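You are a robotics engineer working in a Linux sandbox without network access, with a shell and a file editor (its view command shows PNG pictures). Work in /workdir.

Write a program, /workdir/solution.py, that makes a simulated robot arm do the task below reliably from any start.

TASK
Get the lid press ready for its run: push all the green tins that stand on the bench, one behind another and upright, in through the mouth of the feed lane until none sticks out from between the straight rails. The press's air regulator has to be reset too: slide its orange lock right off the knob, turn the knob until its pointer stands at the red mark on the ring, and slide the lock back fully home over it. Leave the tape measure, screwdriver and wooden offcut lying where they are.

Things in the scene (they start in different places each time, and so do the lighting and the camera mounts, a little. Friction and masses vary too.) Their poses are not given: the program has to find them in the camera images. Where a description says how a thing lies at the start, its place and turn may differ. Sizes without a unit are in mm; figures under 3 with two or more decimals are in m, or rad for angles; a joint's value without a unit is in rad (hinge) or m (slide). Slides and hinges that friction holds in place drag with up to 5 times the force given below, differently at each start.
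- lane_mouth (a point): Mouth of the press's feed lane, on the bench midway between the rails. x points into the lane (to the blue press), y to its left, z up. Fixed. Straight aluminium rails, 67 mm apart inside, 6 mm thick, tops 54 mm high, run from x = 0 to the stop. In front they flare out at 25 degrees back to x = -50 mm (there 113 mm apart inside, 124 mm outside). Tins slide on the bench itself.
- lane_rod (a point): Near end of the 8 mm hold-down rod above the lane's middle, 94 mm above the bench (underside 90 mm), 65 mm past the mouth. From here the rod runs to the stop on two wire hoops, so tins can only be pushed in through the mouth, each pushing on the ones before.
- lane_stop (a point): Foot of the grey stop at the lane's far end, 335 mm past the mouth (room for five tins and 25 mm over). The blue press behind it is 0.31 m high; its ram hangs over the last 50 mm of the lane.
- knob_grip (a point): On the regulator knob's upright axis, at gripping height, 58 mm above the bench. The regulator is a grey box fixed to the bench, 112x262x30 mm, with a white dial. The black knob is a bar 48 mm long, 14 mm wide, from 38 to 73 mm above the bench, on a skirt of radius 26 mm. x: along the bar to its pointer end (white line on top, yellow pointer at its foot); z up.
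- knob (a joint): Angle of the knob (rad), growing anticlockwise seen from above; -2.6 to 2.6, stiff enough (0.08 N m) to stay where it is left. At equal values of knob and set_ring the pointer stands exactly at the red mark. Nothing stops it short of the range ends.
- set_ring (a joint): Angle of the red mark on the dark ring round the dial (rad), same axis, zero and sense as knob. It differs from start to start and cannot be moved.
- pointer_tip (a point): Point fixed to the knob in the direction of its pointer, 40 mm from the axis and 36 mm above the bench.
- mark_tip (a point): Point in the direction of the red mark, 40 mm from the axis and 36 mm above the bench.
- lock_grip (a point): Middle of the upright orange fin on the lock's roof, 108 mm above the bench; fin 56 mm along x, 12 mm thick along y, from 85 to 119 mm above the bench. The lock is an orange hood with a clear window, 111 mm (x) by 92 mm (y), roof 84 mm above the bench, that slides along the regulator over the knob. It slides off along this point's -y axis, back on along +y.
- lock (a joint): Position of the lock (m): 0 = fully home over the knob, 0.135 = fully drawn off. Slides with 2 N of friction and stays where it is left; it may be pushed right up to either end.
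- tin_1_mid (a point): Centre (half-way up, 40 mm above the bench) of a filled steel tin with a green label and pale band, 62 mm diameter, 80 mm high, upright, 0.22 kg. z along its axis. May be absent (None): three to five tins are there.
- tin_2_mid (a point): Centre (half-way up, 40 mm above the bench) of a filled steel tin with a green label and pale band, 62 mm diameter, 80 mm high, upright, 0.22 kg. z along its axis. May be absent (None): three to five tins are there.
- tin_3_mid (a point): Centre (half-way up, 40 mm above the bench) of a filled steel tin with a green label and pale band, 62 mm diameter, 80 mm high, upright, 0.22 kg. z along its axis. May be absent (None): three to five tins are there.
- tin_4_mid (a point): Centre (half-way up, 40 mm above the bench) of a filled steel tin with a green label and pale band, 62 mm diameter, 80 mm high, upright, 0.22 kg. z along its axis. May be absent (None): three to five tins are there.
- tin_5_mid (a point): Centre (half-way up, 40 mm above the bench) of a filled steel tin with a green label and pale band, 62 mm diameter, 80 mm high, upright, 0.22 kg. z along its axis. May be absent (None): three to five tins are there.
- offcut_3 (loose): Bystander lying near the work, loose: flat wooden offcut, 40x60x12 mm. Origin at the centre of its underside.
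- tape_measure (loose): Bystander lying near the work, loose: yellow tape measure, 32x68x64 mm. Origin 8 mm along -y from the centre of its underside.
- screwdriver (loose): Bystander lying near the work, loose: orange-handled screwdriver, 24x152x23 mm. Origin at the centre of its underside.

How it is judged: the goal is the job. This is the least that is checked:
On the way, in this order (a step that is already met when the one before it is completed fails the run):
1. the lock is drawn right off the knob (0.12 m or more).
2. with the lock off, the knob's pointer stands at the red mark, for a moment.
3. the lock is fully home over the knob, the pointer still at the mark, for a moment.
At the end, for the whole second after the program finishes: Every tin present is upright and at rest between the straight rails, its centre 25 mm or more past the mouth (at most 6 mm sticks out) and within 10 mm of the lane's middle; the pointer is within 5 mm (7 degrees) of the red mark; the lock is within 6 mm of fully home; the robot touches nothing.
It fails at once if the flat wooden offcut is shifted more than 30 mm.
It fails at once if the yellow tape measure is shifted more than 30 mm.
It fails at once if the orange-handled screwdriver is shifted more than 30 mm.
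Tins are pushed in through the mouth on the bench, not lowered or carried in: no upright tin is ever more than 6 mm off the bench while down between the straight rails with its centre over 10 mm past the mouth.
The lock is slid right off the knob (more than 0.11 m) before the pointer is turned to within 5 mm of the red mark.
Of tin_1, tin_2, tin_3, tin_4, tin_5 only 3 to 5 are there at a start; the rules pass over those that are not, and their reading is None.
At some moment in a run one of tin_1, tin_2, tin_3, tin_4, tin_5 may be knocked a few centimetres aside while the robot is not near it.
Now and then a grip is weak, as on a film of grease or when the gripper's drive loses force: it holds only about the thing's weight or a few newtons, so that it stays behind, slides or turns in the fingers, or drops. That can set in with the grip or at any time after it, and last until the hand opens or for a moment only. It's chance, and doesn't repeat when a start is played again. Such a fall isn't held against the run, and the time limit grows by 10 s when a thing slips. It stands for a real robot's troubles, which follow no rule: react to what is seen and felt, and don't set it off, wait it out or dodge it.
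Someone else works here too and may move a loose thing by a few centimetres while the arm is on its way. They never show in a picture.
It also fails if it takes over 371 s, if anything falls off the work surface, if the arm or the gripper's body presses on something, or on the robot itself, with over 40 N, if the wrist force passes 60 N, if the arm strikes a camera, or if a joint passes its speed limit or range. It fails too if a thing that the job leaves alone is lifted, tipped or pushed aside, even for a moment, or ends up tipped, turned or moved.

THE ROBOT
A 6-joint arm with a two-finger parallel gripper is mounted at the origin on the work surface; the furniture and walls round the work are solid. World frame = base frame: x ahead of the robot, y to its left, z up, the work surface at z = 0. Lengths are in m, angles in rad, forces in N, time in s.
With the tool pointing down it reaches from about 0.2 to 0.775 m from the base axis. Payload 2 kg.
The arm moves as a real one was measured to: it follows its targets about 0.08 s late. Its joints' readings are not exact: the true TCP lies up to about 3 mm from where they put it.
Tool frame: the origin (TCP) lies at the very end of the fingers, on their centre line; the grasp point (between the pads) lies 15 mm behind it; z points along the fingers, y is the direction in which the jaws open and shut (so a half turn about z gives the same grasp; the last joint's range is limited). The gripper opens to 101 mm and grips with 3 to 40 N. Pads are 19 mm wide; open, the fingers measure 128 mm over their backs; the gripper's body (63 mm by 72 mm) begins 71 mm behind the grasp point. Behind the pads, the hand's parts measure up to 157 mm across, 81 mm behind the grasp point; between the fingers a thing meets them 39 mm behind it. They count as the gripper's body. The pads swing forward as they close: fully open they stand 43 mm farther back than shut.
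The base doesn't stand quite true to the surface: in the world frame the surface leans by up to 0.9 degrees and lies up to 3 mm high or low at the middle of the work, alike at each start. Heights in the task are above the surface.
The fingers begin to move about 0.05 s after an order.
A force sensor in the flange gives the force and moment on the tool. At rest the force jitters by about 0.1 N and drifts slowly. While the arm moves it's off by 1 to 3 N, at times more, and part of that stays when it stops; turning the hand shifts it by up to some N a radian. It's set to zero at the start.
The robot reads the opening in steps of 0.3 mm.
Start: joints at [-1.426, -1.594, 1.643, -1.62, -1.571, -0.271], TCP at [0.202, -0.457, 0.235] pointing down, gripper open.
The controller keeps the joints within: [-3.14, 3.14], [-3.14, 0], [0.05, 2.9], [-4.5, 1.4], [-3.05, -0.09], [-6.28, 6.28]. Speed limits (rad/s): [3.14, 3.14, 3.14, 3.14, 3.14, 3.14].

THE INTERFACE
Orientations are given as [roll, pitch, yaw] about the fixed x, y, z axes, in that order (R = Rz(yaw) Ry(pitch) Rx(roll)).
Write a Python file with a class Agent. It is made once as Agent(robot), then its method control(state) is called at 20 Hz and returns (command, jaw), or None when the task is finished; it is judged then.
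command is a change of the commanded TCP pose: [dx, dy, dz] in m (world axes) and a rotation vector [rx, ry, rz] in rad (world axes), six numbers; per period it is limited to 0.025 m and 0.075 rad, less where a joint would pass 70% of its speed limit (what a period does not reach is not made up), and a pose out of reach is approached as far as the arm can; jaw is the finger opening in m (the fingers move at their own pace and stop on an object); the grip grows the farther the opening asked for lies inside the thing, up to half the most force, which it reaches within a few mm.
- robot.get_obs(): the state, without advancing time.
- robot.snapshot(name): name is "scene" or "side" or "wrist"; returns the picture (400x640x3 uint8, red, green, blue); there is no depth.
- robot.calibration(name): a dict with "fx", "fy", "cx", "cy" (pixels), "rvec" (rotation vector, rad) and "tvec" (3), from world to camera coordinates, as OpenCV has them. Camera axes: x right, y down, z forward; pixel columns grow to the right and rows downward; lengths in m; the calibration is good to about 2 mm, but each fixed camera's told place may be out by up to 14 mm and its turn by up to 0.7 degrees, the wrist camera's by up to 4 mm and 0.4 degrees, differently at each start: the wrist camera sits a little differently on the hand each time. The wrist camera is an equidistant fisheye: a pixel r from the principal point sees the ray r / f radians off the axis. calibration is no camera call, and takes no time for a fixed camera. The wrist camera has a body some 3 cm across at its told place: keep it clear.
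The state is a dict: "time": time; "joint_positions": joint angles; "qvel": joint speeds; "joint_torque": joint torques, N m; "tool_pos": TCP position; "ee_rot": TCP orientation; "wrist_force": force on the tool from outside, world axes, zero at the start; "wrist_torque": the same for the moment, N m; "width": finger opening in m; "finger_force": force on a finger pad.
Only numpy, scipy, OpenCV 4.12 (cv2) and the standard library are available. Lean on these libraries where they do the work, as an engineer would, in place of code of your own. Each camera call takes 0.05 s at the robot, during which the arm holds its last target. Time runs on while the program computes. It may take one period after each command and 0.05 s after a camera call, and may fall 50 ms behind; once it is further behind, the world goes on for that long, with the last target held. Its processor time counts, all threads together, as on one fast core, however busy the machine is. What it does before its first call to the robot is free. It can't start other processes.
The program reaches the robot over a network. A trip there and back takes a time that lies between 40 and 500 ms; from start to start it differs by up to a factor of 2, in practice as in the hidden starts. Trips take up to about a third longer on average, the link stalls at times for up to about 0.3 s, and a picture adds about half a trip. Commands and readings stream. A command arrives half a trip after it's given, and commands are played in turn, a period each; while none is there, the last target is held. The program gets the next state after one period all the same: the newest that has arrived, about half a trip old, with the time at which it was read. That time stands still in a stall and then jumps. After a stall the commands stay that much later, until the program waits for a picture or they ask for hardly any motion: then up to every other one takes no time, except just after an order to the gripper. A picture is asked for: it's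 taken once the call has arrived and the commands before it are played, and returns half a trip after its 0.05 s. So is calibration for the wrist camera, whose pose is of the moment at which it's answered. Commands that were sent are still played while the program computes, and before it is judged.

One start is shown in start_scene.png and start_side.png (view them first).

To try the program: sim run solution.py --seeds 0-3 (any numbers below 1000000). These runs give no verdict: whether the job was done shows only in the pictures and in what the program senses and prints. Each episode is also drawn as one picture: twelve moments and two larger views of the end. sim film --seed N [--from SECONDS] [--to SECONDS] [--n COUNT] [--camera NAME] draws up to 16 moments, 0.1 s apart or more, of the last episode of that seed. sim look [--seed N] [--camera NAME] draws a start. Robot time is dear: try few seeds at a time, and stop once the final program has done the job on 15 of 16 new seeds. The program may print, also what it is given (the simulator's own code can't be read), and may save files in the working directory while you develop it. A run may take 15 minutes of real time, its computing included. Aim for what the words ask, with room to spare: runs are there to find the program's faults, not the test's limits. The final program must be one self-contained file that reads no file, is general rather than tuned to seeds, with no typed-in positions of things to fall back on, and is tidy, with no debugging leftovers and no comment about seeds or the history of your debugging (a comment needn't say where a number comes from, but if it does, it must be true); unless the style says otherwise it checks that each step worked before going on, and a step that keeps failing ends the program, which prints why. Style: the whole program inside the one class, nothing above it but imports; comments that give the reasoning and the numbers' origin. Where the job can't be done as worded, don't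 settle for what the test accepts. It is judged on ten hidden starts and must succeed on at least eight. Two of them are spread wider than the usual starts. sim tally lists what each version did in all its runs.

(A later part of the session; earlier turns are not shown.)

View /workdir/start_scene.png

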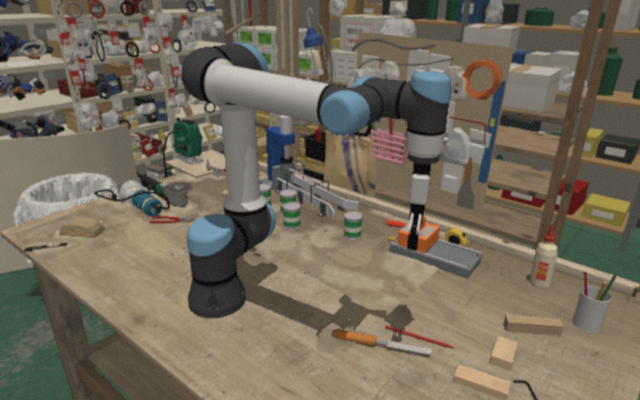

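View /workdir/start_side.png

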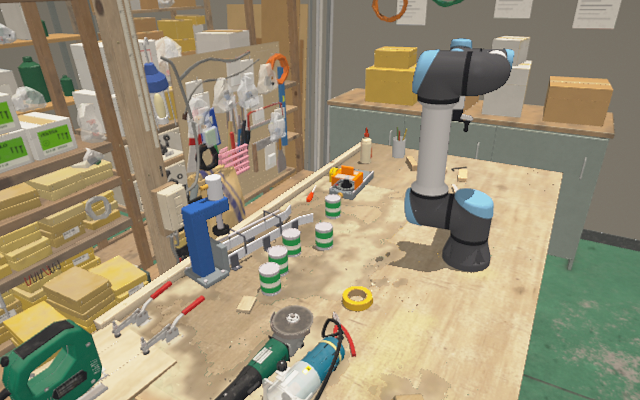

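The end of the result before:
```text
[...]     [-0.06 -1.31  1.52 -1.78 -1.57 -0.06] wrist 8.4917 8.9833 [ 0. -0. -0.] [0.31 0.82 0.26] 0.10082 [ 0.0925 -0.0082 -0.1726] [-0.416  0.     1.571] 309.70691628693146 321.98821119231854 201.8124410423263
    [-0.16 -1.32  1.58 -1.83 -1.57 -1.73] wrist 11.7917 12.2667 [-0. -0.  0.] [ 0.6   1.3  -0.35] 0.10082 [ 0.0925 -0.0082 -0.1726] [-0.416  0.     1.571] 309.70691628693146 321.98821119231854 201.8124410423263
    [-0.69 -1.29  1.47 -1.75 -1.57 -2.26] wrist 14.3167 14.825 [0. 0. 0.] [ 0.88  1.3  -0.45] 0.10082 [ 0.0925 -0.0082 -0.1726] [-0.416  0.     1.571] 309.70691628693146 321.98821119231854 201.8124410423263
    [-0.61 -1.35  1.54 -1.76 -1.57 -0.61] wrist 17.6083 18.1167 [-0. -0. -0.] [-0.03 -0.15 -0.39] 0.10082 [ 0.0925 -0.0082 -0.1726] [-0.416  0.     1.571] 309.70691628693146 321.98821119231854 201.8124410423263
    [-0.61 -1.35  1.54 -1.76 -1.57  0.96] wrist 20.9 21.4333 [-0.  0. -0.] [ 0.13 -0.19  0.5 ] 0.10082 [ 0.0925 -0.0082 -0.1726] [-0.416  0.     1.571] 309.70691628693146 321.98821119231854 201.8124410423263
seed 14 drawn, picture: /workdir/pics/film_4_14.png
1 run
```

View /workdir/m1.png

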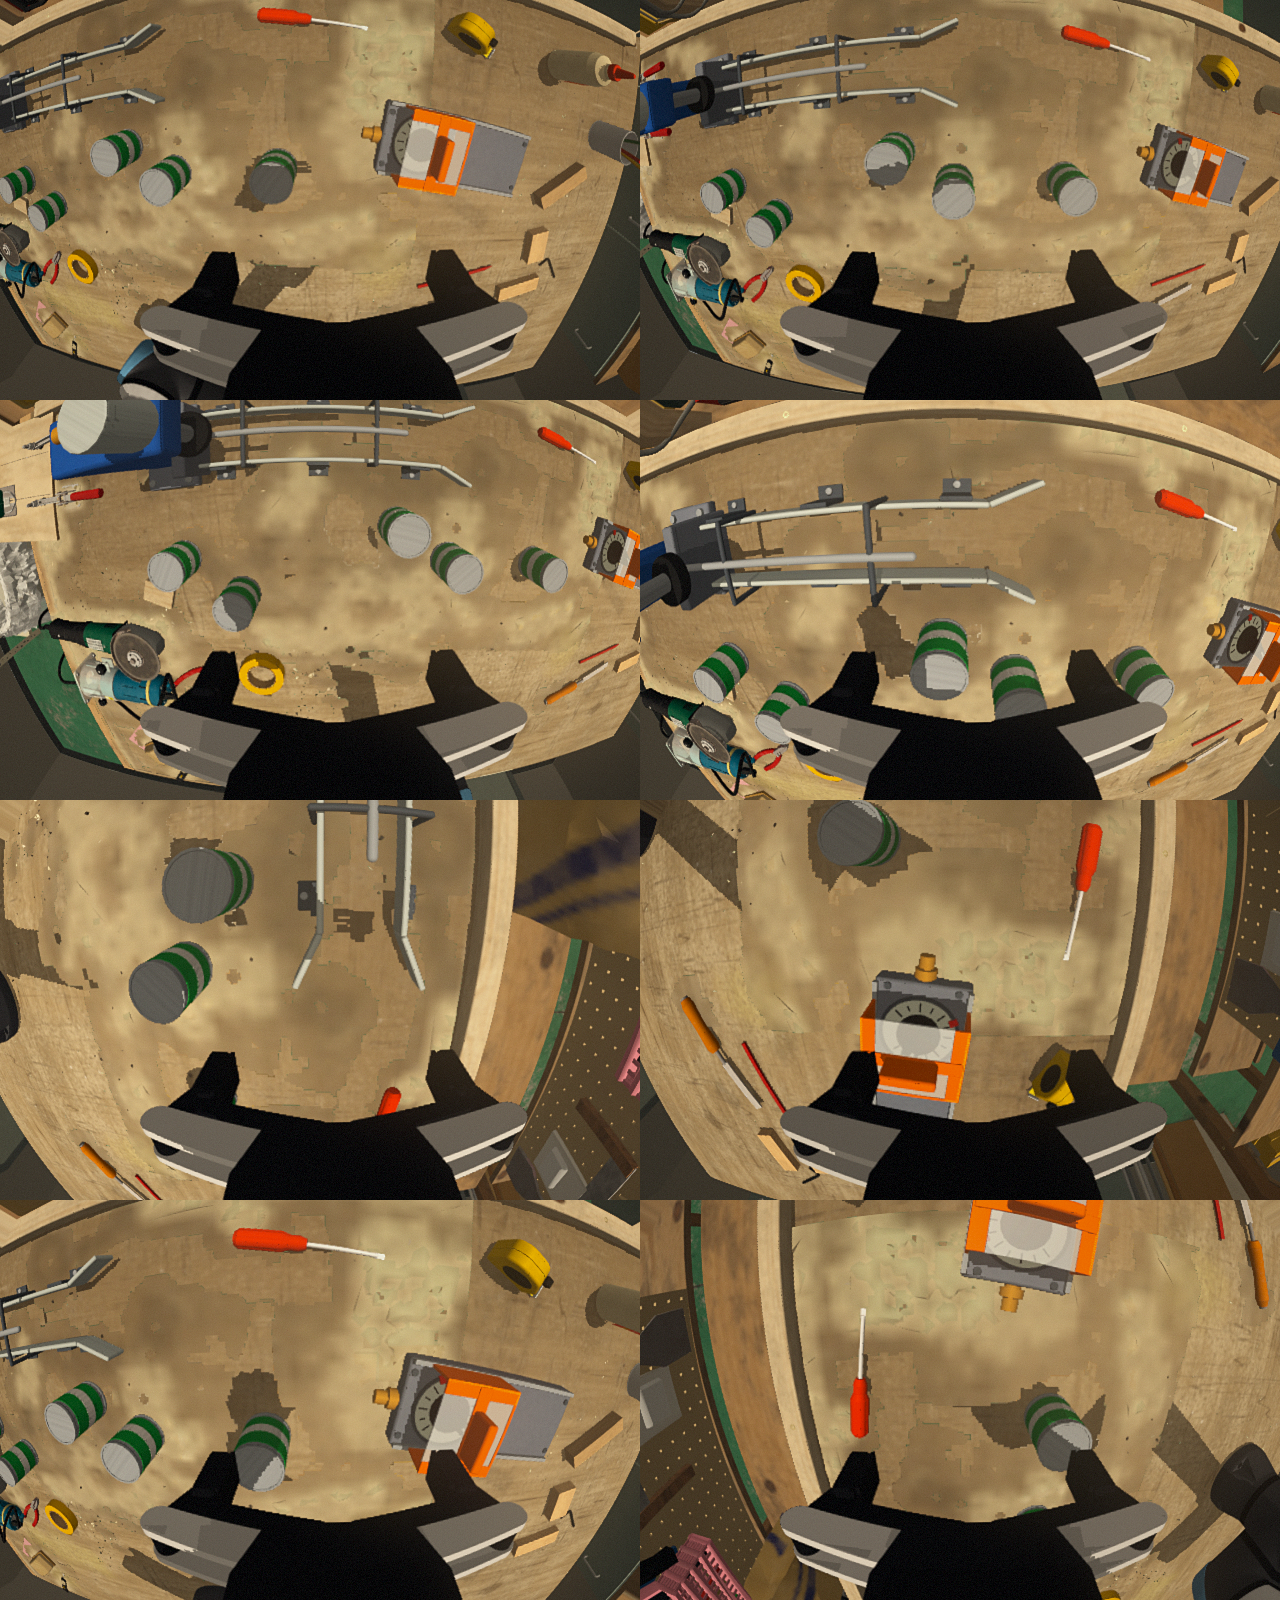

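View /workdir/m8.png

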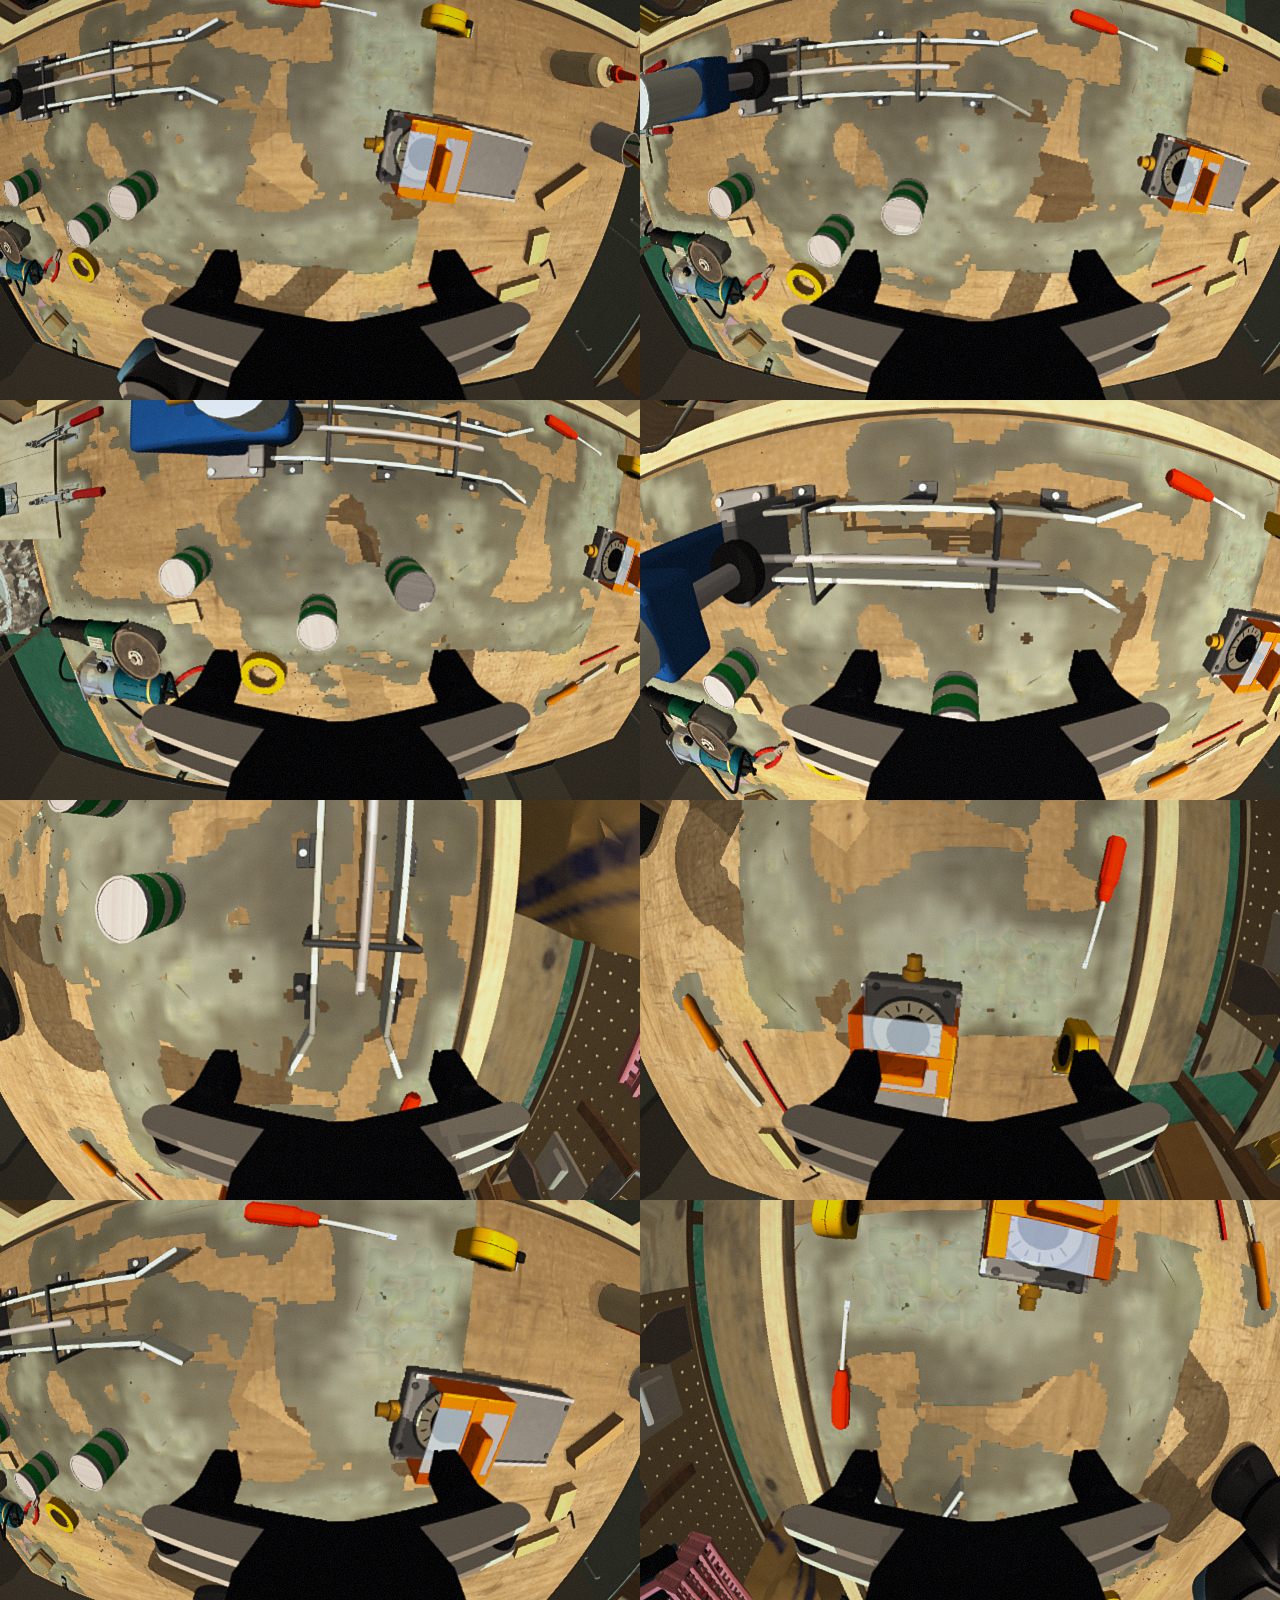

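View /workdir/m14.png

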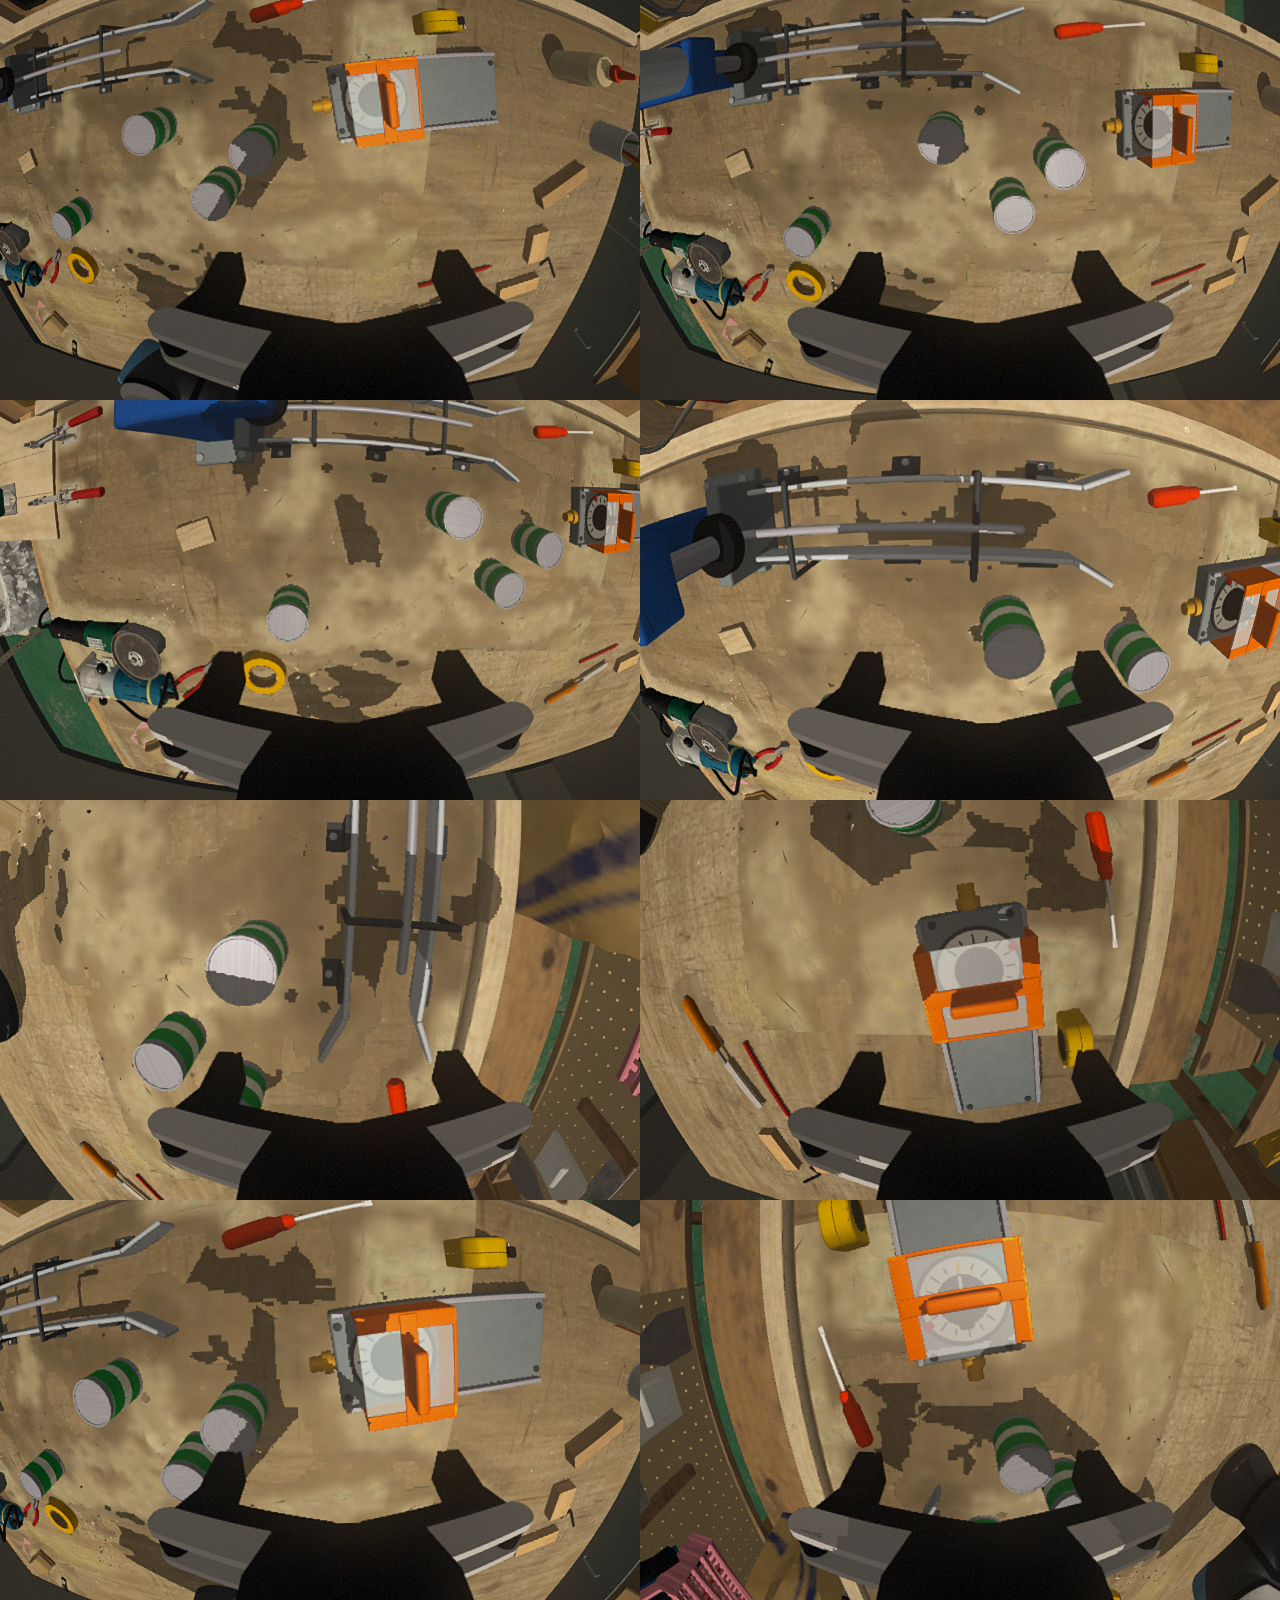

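```bash
cd /workdir; cat > cal.py <<'E'
import cv2,numpy as np,pickle,time
from scipy.spatial.transform import Rotation as Rot
from scipy.optimize import least_squares
def load(n):
    L,T=pickle.load(open(f'd/{n}.pkl','rb')); V=[]
    for name,im,c,o,p in L:
        if name!='wrist': continue
        R=Rot.from_rotvec(np.ravel(c['rvec'])).as_matrix(); V.append(dict(im=im,R=R,C=-R.T@np.ravel(c['tvec']),K=c))
    return V
def proj(v,P):
    q=(P-v['C'])@v['R'].T; r=np.hypot(q[...,0],q[...,1])+1e-9; k=np.arctan2(r,q[...,2])/r; c=v['K']
    return np.stack([c['cx']+c['fx']*k*q[...,0],c['cy']+c['fy']*k*q[...,1]],-1)
def rays(v,uv):
    c=v['K']; a=(uv-[c['cx'],c['cy']])/[c['fx'],c['fy']]; t=np.linalg.norm(a,axis=-1,keepdims=True)+1e-9
    return np.concatenate([a*np.sin(t)/t,np.cos(t)],-1)
def grid(x0,x1,y0,y1,z,s):
    X,Y=np.meshgrid(np.arange(x0,x1,s),np.arange(y0,y1,s)); return np.stack([X,Y,X*0+z],-1)
def samp(v,P,im=None):
    uv=proj(v,P).astype(np.float32); return cv2.remap(v['im'] if im is None else im,uv,None,cv2.INTER_LINEAR)
if __name__=='__main__':
  for n in ('s1','s8','s14'):
    V=load(n); t0=time.process_time(); s=0.0015
    G=grid(0.25,0.78,-0.55,0.5,0,s); O=[];M=[]
    for v in V:
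        g=np.log(cv2.cvtColor(samp(v,G),cv2.COLOR_RGB2GRAY).astype(np.float32)+10)
        h=cv2.GaussianBlur(g,(0,0),1)-cv2.GaussianBlur(g,(0,0),5)
        O.append(np.uint8(128+120*np.tanh(h/0.06)))
        uv=proj(v,G); M.append(cv2.erode(np.uint8((uv[...,0]>5)&(uv[...,0]<635)&(uv[...,1]>3)&(uv[...,1]<245)),np.ones((21,21))))
    A=[]
    for i in range(len(V)):
      for j in range(i):
        p=cv2.goodFeaturesToTrack(O[i],120,0.01,14,mask=M[i]&M[j],blockSize=9)
        if p is None: continue
        q,ok,_=cv2.calcOpticalFlowPyrLK(O[i],O[j],p,None,winSize=(21,21),maxLevel=2)
        b,ok2,_=cv2.calcOpticalFlowPyrLK(O[j],O[i],q,None,winSize=(21,21),maxLevel=2)
        for a,c,d in zip(p[:,0],q[:,0],b[:,0]):
            if np.linalg.norm(a-d)<.3 and np.linalg.norm(a-c)<12:
                if cv2.matchTemplate(cv2.getRectSubPix(O[i],(21,21),a),cv2.getRectSubPix(O[j],(21,21),c),cv2.TM_CCOEFF_NORMED)[0,0]>0.75:
                    A.append((i,j,G[0,0]+np.r_[a*s,0],G[0,0]+np.r_[c*s,0]))
    I=np.array([a[:2] for a in A]); P=np.array([a[2:] for a in A]); R=np.array([v['R'] for v in V])[I]; C=np.array([v['C'] for v in V])[I]
    D=np.einsum('nkij,nkj->nki',R,P-C)
    def res(x):
        c=C+np.einsum('nkji,j->nki',R,x[:3]); d=np.einsum('nkji,nkj->nki',R,D@Rot.from_rotvec(x[3:6]).as_matrix().T)
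        nn=np.r_[-x[7:9],1]; t=(np.array([.55,0,x[6]])-c)@nn/(d@nn); H=c+d*t[...,None]
        return np.r_[(H[:,0,:2]-H[:,1,:2]).ravel(),x[:3]*.2,x[3:6]*.1]*1000
    r=least_squares(res,np.zeros(9),loss='soft_l1',f_scale=.5,x_scale=1e-3); r=least_squares(res,r.x,loss='cauchy',f_scale=.5,x_scale=1e-3)
    e=np.hypot(*r.fun[:-6].reshape(-1,2).T)
    print(n,len(A),(r.x*1000).round(1),np.percentile(e,[25,50,75,90]).round(2),time.process_time()-t0)
    print(np.histogram2d(*I[e<1].T,bins=np.arange(9))[0].astype(int))
    cv2.imwrite('m.png',np.hstack([O[0],O[1],O[5],O[7]]))
E
python3 cal.py
```

```text
s1 1130 [ 2.3 -0.7 -0.3  1.9  1.4  0.3  0.3  7.1 -4.8] [0.52 0.96 1.71 3.27] 0.8634811010000001
[[ 0  0  0  0  0  0  0  0]
 [16  0  0  0  0  0  0  0]
 [ 6 18  0  0  0  0  0  0]
 [14 22 21  0  0  0  0  0]
 [26 27 27 17  0  0  0  0]
 [48 37 20 14  0  0  0  0]
 [27 15  5 17 11 32  0  0]
 [43 22 14  8  0 49 27  0]]
s8 1145 [ 1.1 -0.5 -0.2  0.7 -1.7 -5.7 -0.1  9.2 -3.7] [0.5  0.84 1.51 2.78] 0.9006195459999997
[[ 0  0  0  0  0  0  0  0]
 [20  0  0  0  0  0  0  0]
 [11 22  0  0  0  0  0  0]
 [13 18 23  0  0  0  0  0]
 [17 25 20 13  0  0  0  0]
 [61 31 34 20  0  0  0  0]
 [44 24 16 21 14 44  0  0]
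 [46 25 16 10  0 48 42  0]]
s14 560 [-1.7 -1.1 -0.4 -1.2  3.7 -1.8  1.  14.3 -2.2] [0.48 0.85 1.57 4.11] 0.7711147469999999
[[ 0  0  0  0  0  0  0  0]
 [ 7  0  0  0  0  0  0  0]
 [ 6 19  0  0  0  0  0  0]
 [ 4 13 13  0  0  0  0  0]
 [19 27 29  2  0  0  0  0]
 [32 18 14  1  0  0  0  0]
 [15  7  3  5  1  4  0  0]
 [28  9  8  1  0 29 12  0]]
```

```bash
cd /workdir; cat > t1.py <<'E'
from cal import *
V=load('s14')
def up(a,f=1): return cv2.resize(a,None,fx=f,fy=f,interpolation=cv2.INTER_NEAREST)[...,::-1]
rows=[]
rows.append(np.hstack([samp(V[i],grid(.51,.71,-.35,-.15,z,.0005)) for i,z in ((0,.085),(7,.085),(7,.119),(7,.031))]))
rows.append(np.hstack([samp(V[i],grid(.57,.77,-.08,.12,z,.0005)[:400,:400]) for i,z in ((1,.055),(3,.055),(4,.055),(3,.095))]))
w=min(r.shape[1] for r in rows)
cv2.imwrite('m.png',np.vstack([r[:,:w] for r in rows])[...,::-1])
# colours
for n in ('e0','s1','s8','s14'):
    V=load(n); im=V[1]['im'].astype(float)
    g=(im[...,1]-np.maximum(im[...,0],im[...,2]))/(im[...,1]+10)
    o=(im[...,0]-im[...,2])/(im[...,0]+10)
    b=np.log((im[...,2]+8)/(im[...,0]+8))
    cv2.imwrite(f'c_{n}.png',np.hstack([np.clip(g*500,0,255),np.clip((o-.5)*510,0,255),np.clip(b*200+200,0,255)])[:260])
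cv2.imwrite('m2.png',np.vstack([cv2.imread(f'c_{n}.png') for n in ('e0','s1','s8','s14')]))
E
python3 t1.py
```

View /workdir/m.png

View /workdir/m2.png

```text
[ WARN:0@0.502] global loadsave.cpp:1063 imwrite_ Unsupported depth image for selected encoder is fallbacked to CV_8U.
```

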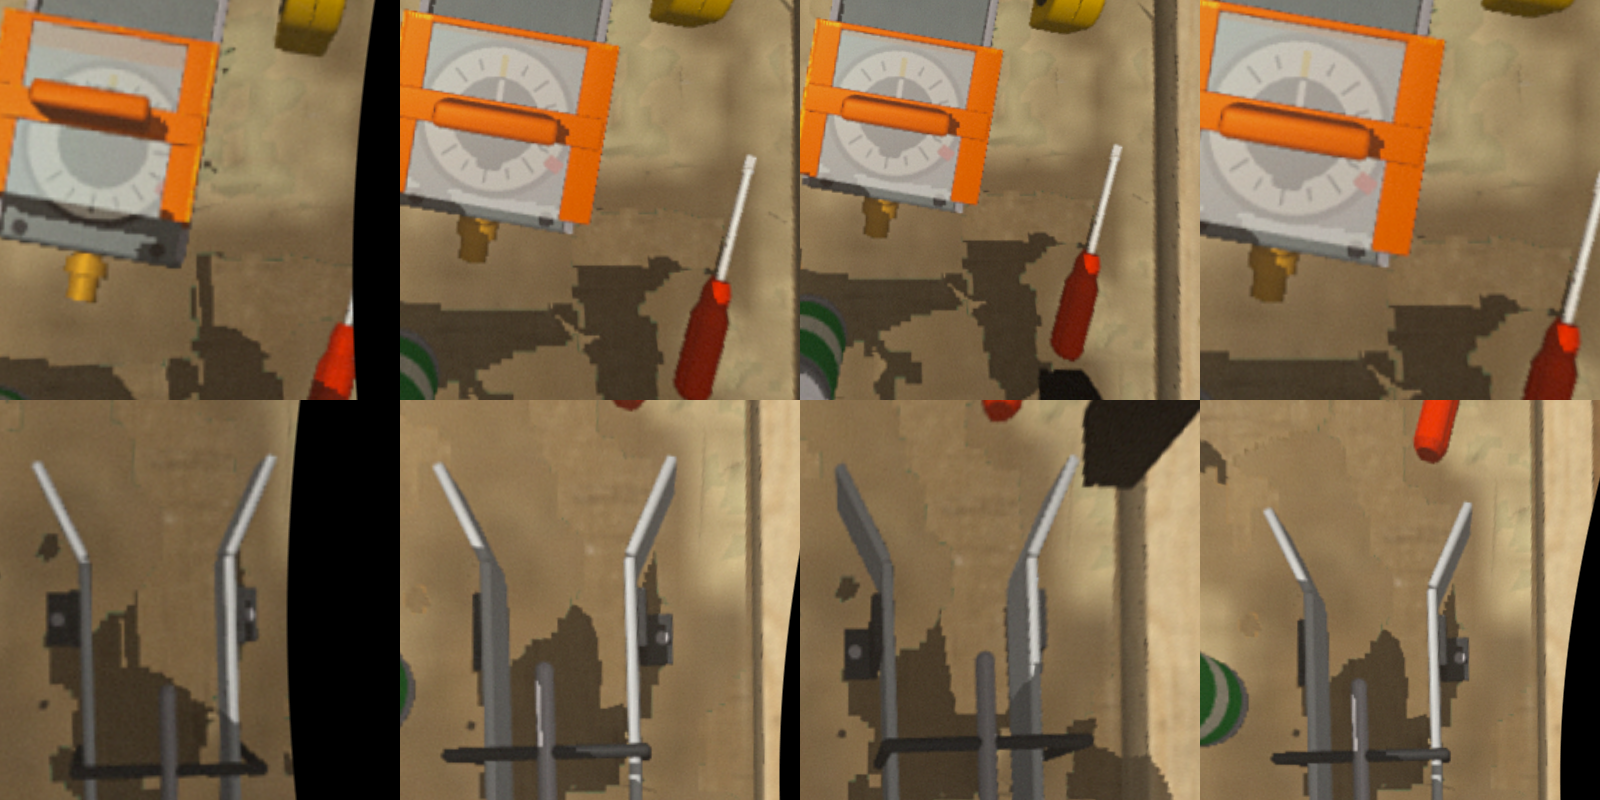

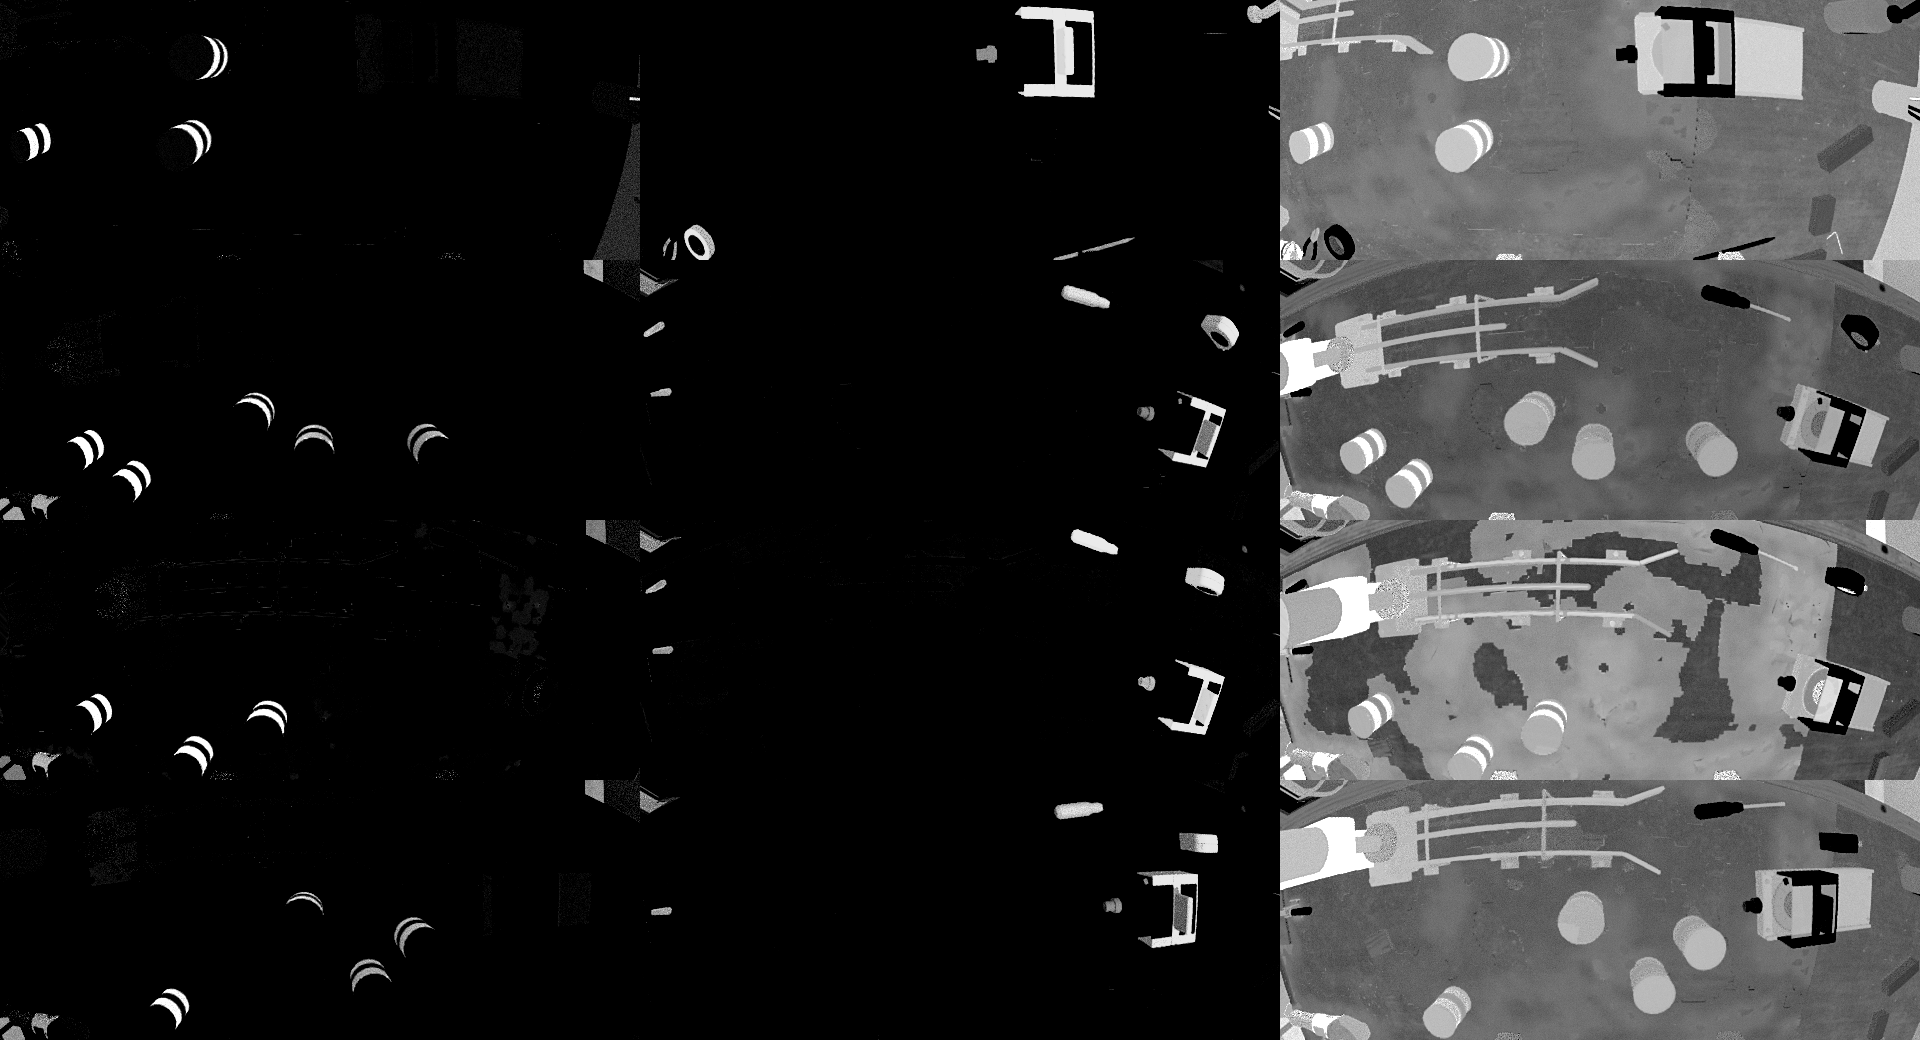

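```bash
cd /workdir; cat > t2.py <<'E'
from cal import *
V=load('s14'); v=V[7]
# lock roof, rotated
def frame(c,a,x0,x1,y0,y1,z,s):
    G=grid(x0,x1,y0,y1,z,s); return G@Rot.from_euler('z',a).as_matrix().T+np.r_[c,0]
a=samp(v,frame((.5575,-.29),.165,-.08,.08,-.08,.08,.085,.0002))
for k in range(0,800,50):
    a[k,::4]=0;a[::4,k]=0
V=load('e0'); v=V[5]
G=grid(.4,.7,-.15,.1,.08,.0003125); b=samp(v,G)
v=V[2]; c=samp(v,G)
cv2.imwrite('m.png',np.hstack([a[:800,:800],c[:800]])[...,::-1])
# tin
im=v['im'].astype(np.float32); f=np.log((im[...,2]+8)/(im[...,0]+8)); g=(im[...,1]-np.maximum(im[...,0],im[...,2]))/(im[...,1]+10)
from scipy.optimize import minimize
for v in (V[1],V[2],V[3],V[5]):
  im=v['im'].astype(np.float32); f=np.log((im[...,2]+8)/(im[...,0]+8)); g=(im[...,1]-np.maximum(im[...,0],im[...,2]))/(im[...,1]+10)
  t=np.linspace(0,6.28,90); N=np.c_[np.cos(t),np.sin(t),0*t]
  def sc(p):
    P=N*.031+np.r_[p,.08]; m=((v['C']-P)*N).sum(1)<0
    return -(samp(v,(P-N*.0015)[m][None],f)-samp(v,(P+N*.0015)[m][None],f)).mean()
  best=min(((sc(np.array([x,y])),x,y) for x in np.arange(.53,.59,.001) for y in np.arange(-.1,-.03,.001)))
  p=np.array(best[1:]); d=v['C'][:2]-p; d/=np.linalg.norm(d); z=np.arange(0,.085,.001)
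  pr=samp(v,np.c_[np.tile(p+d*.031,(len(z),1)),z][None],g)[0]
  print(p,np.nonzero(np.diff(pr>pr.max()/2))[0]+.5,pr.max())
E
python3 t2.py
```

View /workdir/m.png

```text
[ 0.544 -0.079] [17.5 33.5 51.5 74.5] 0.59450954
[ 0.544 -0.079] [14.5 31.5 48.5 71.5] 0.6204365
[ 0.544 -0.078] [15.5 31.5 55.5 75.5] 0.62449193
[ 0.545 -0.077] [16.5 33.5 52.5 75.5] 0.6322257
```

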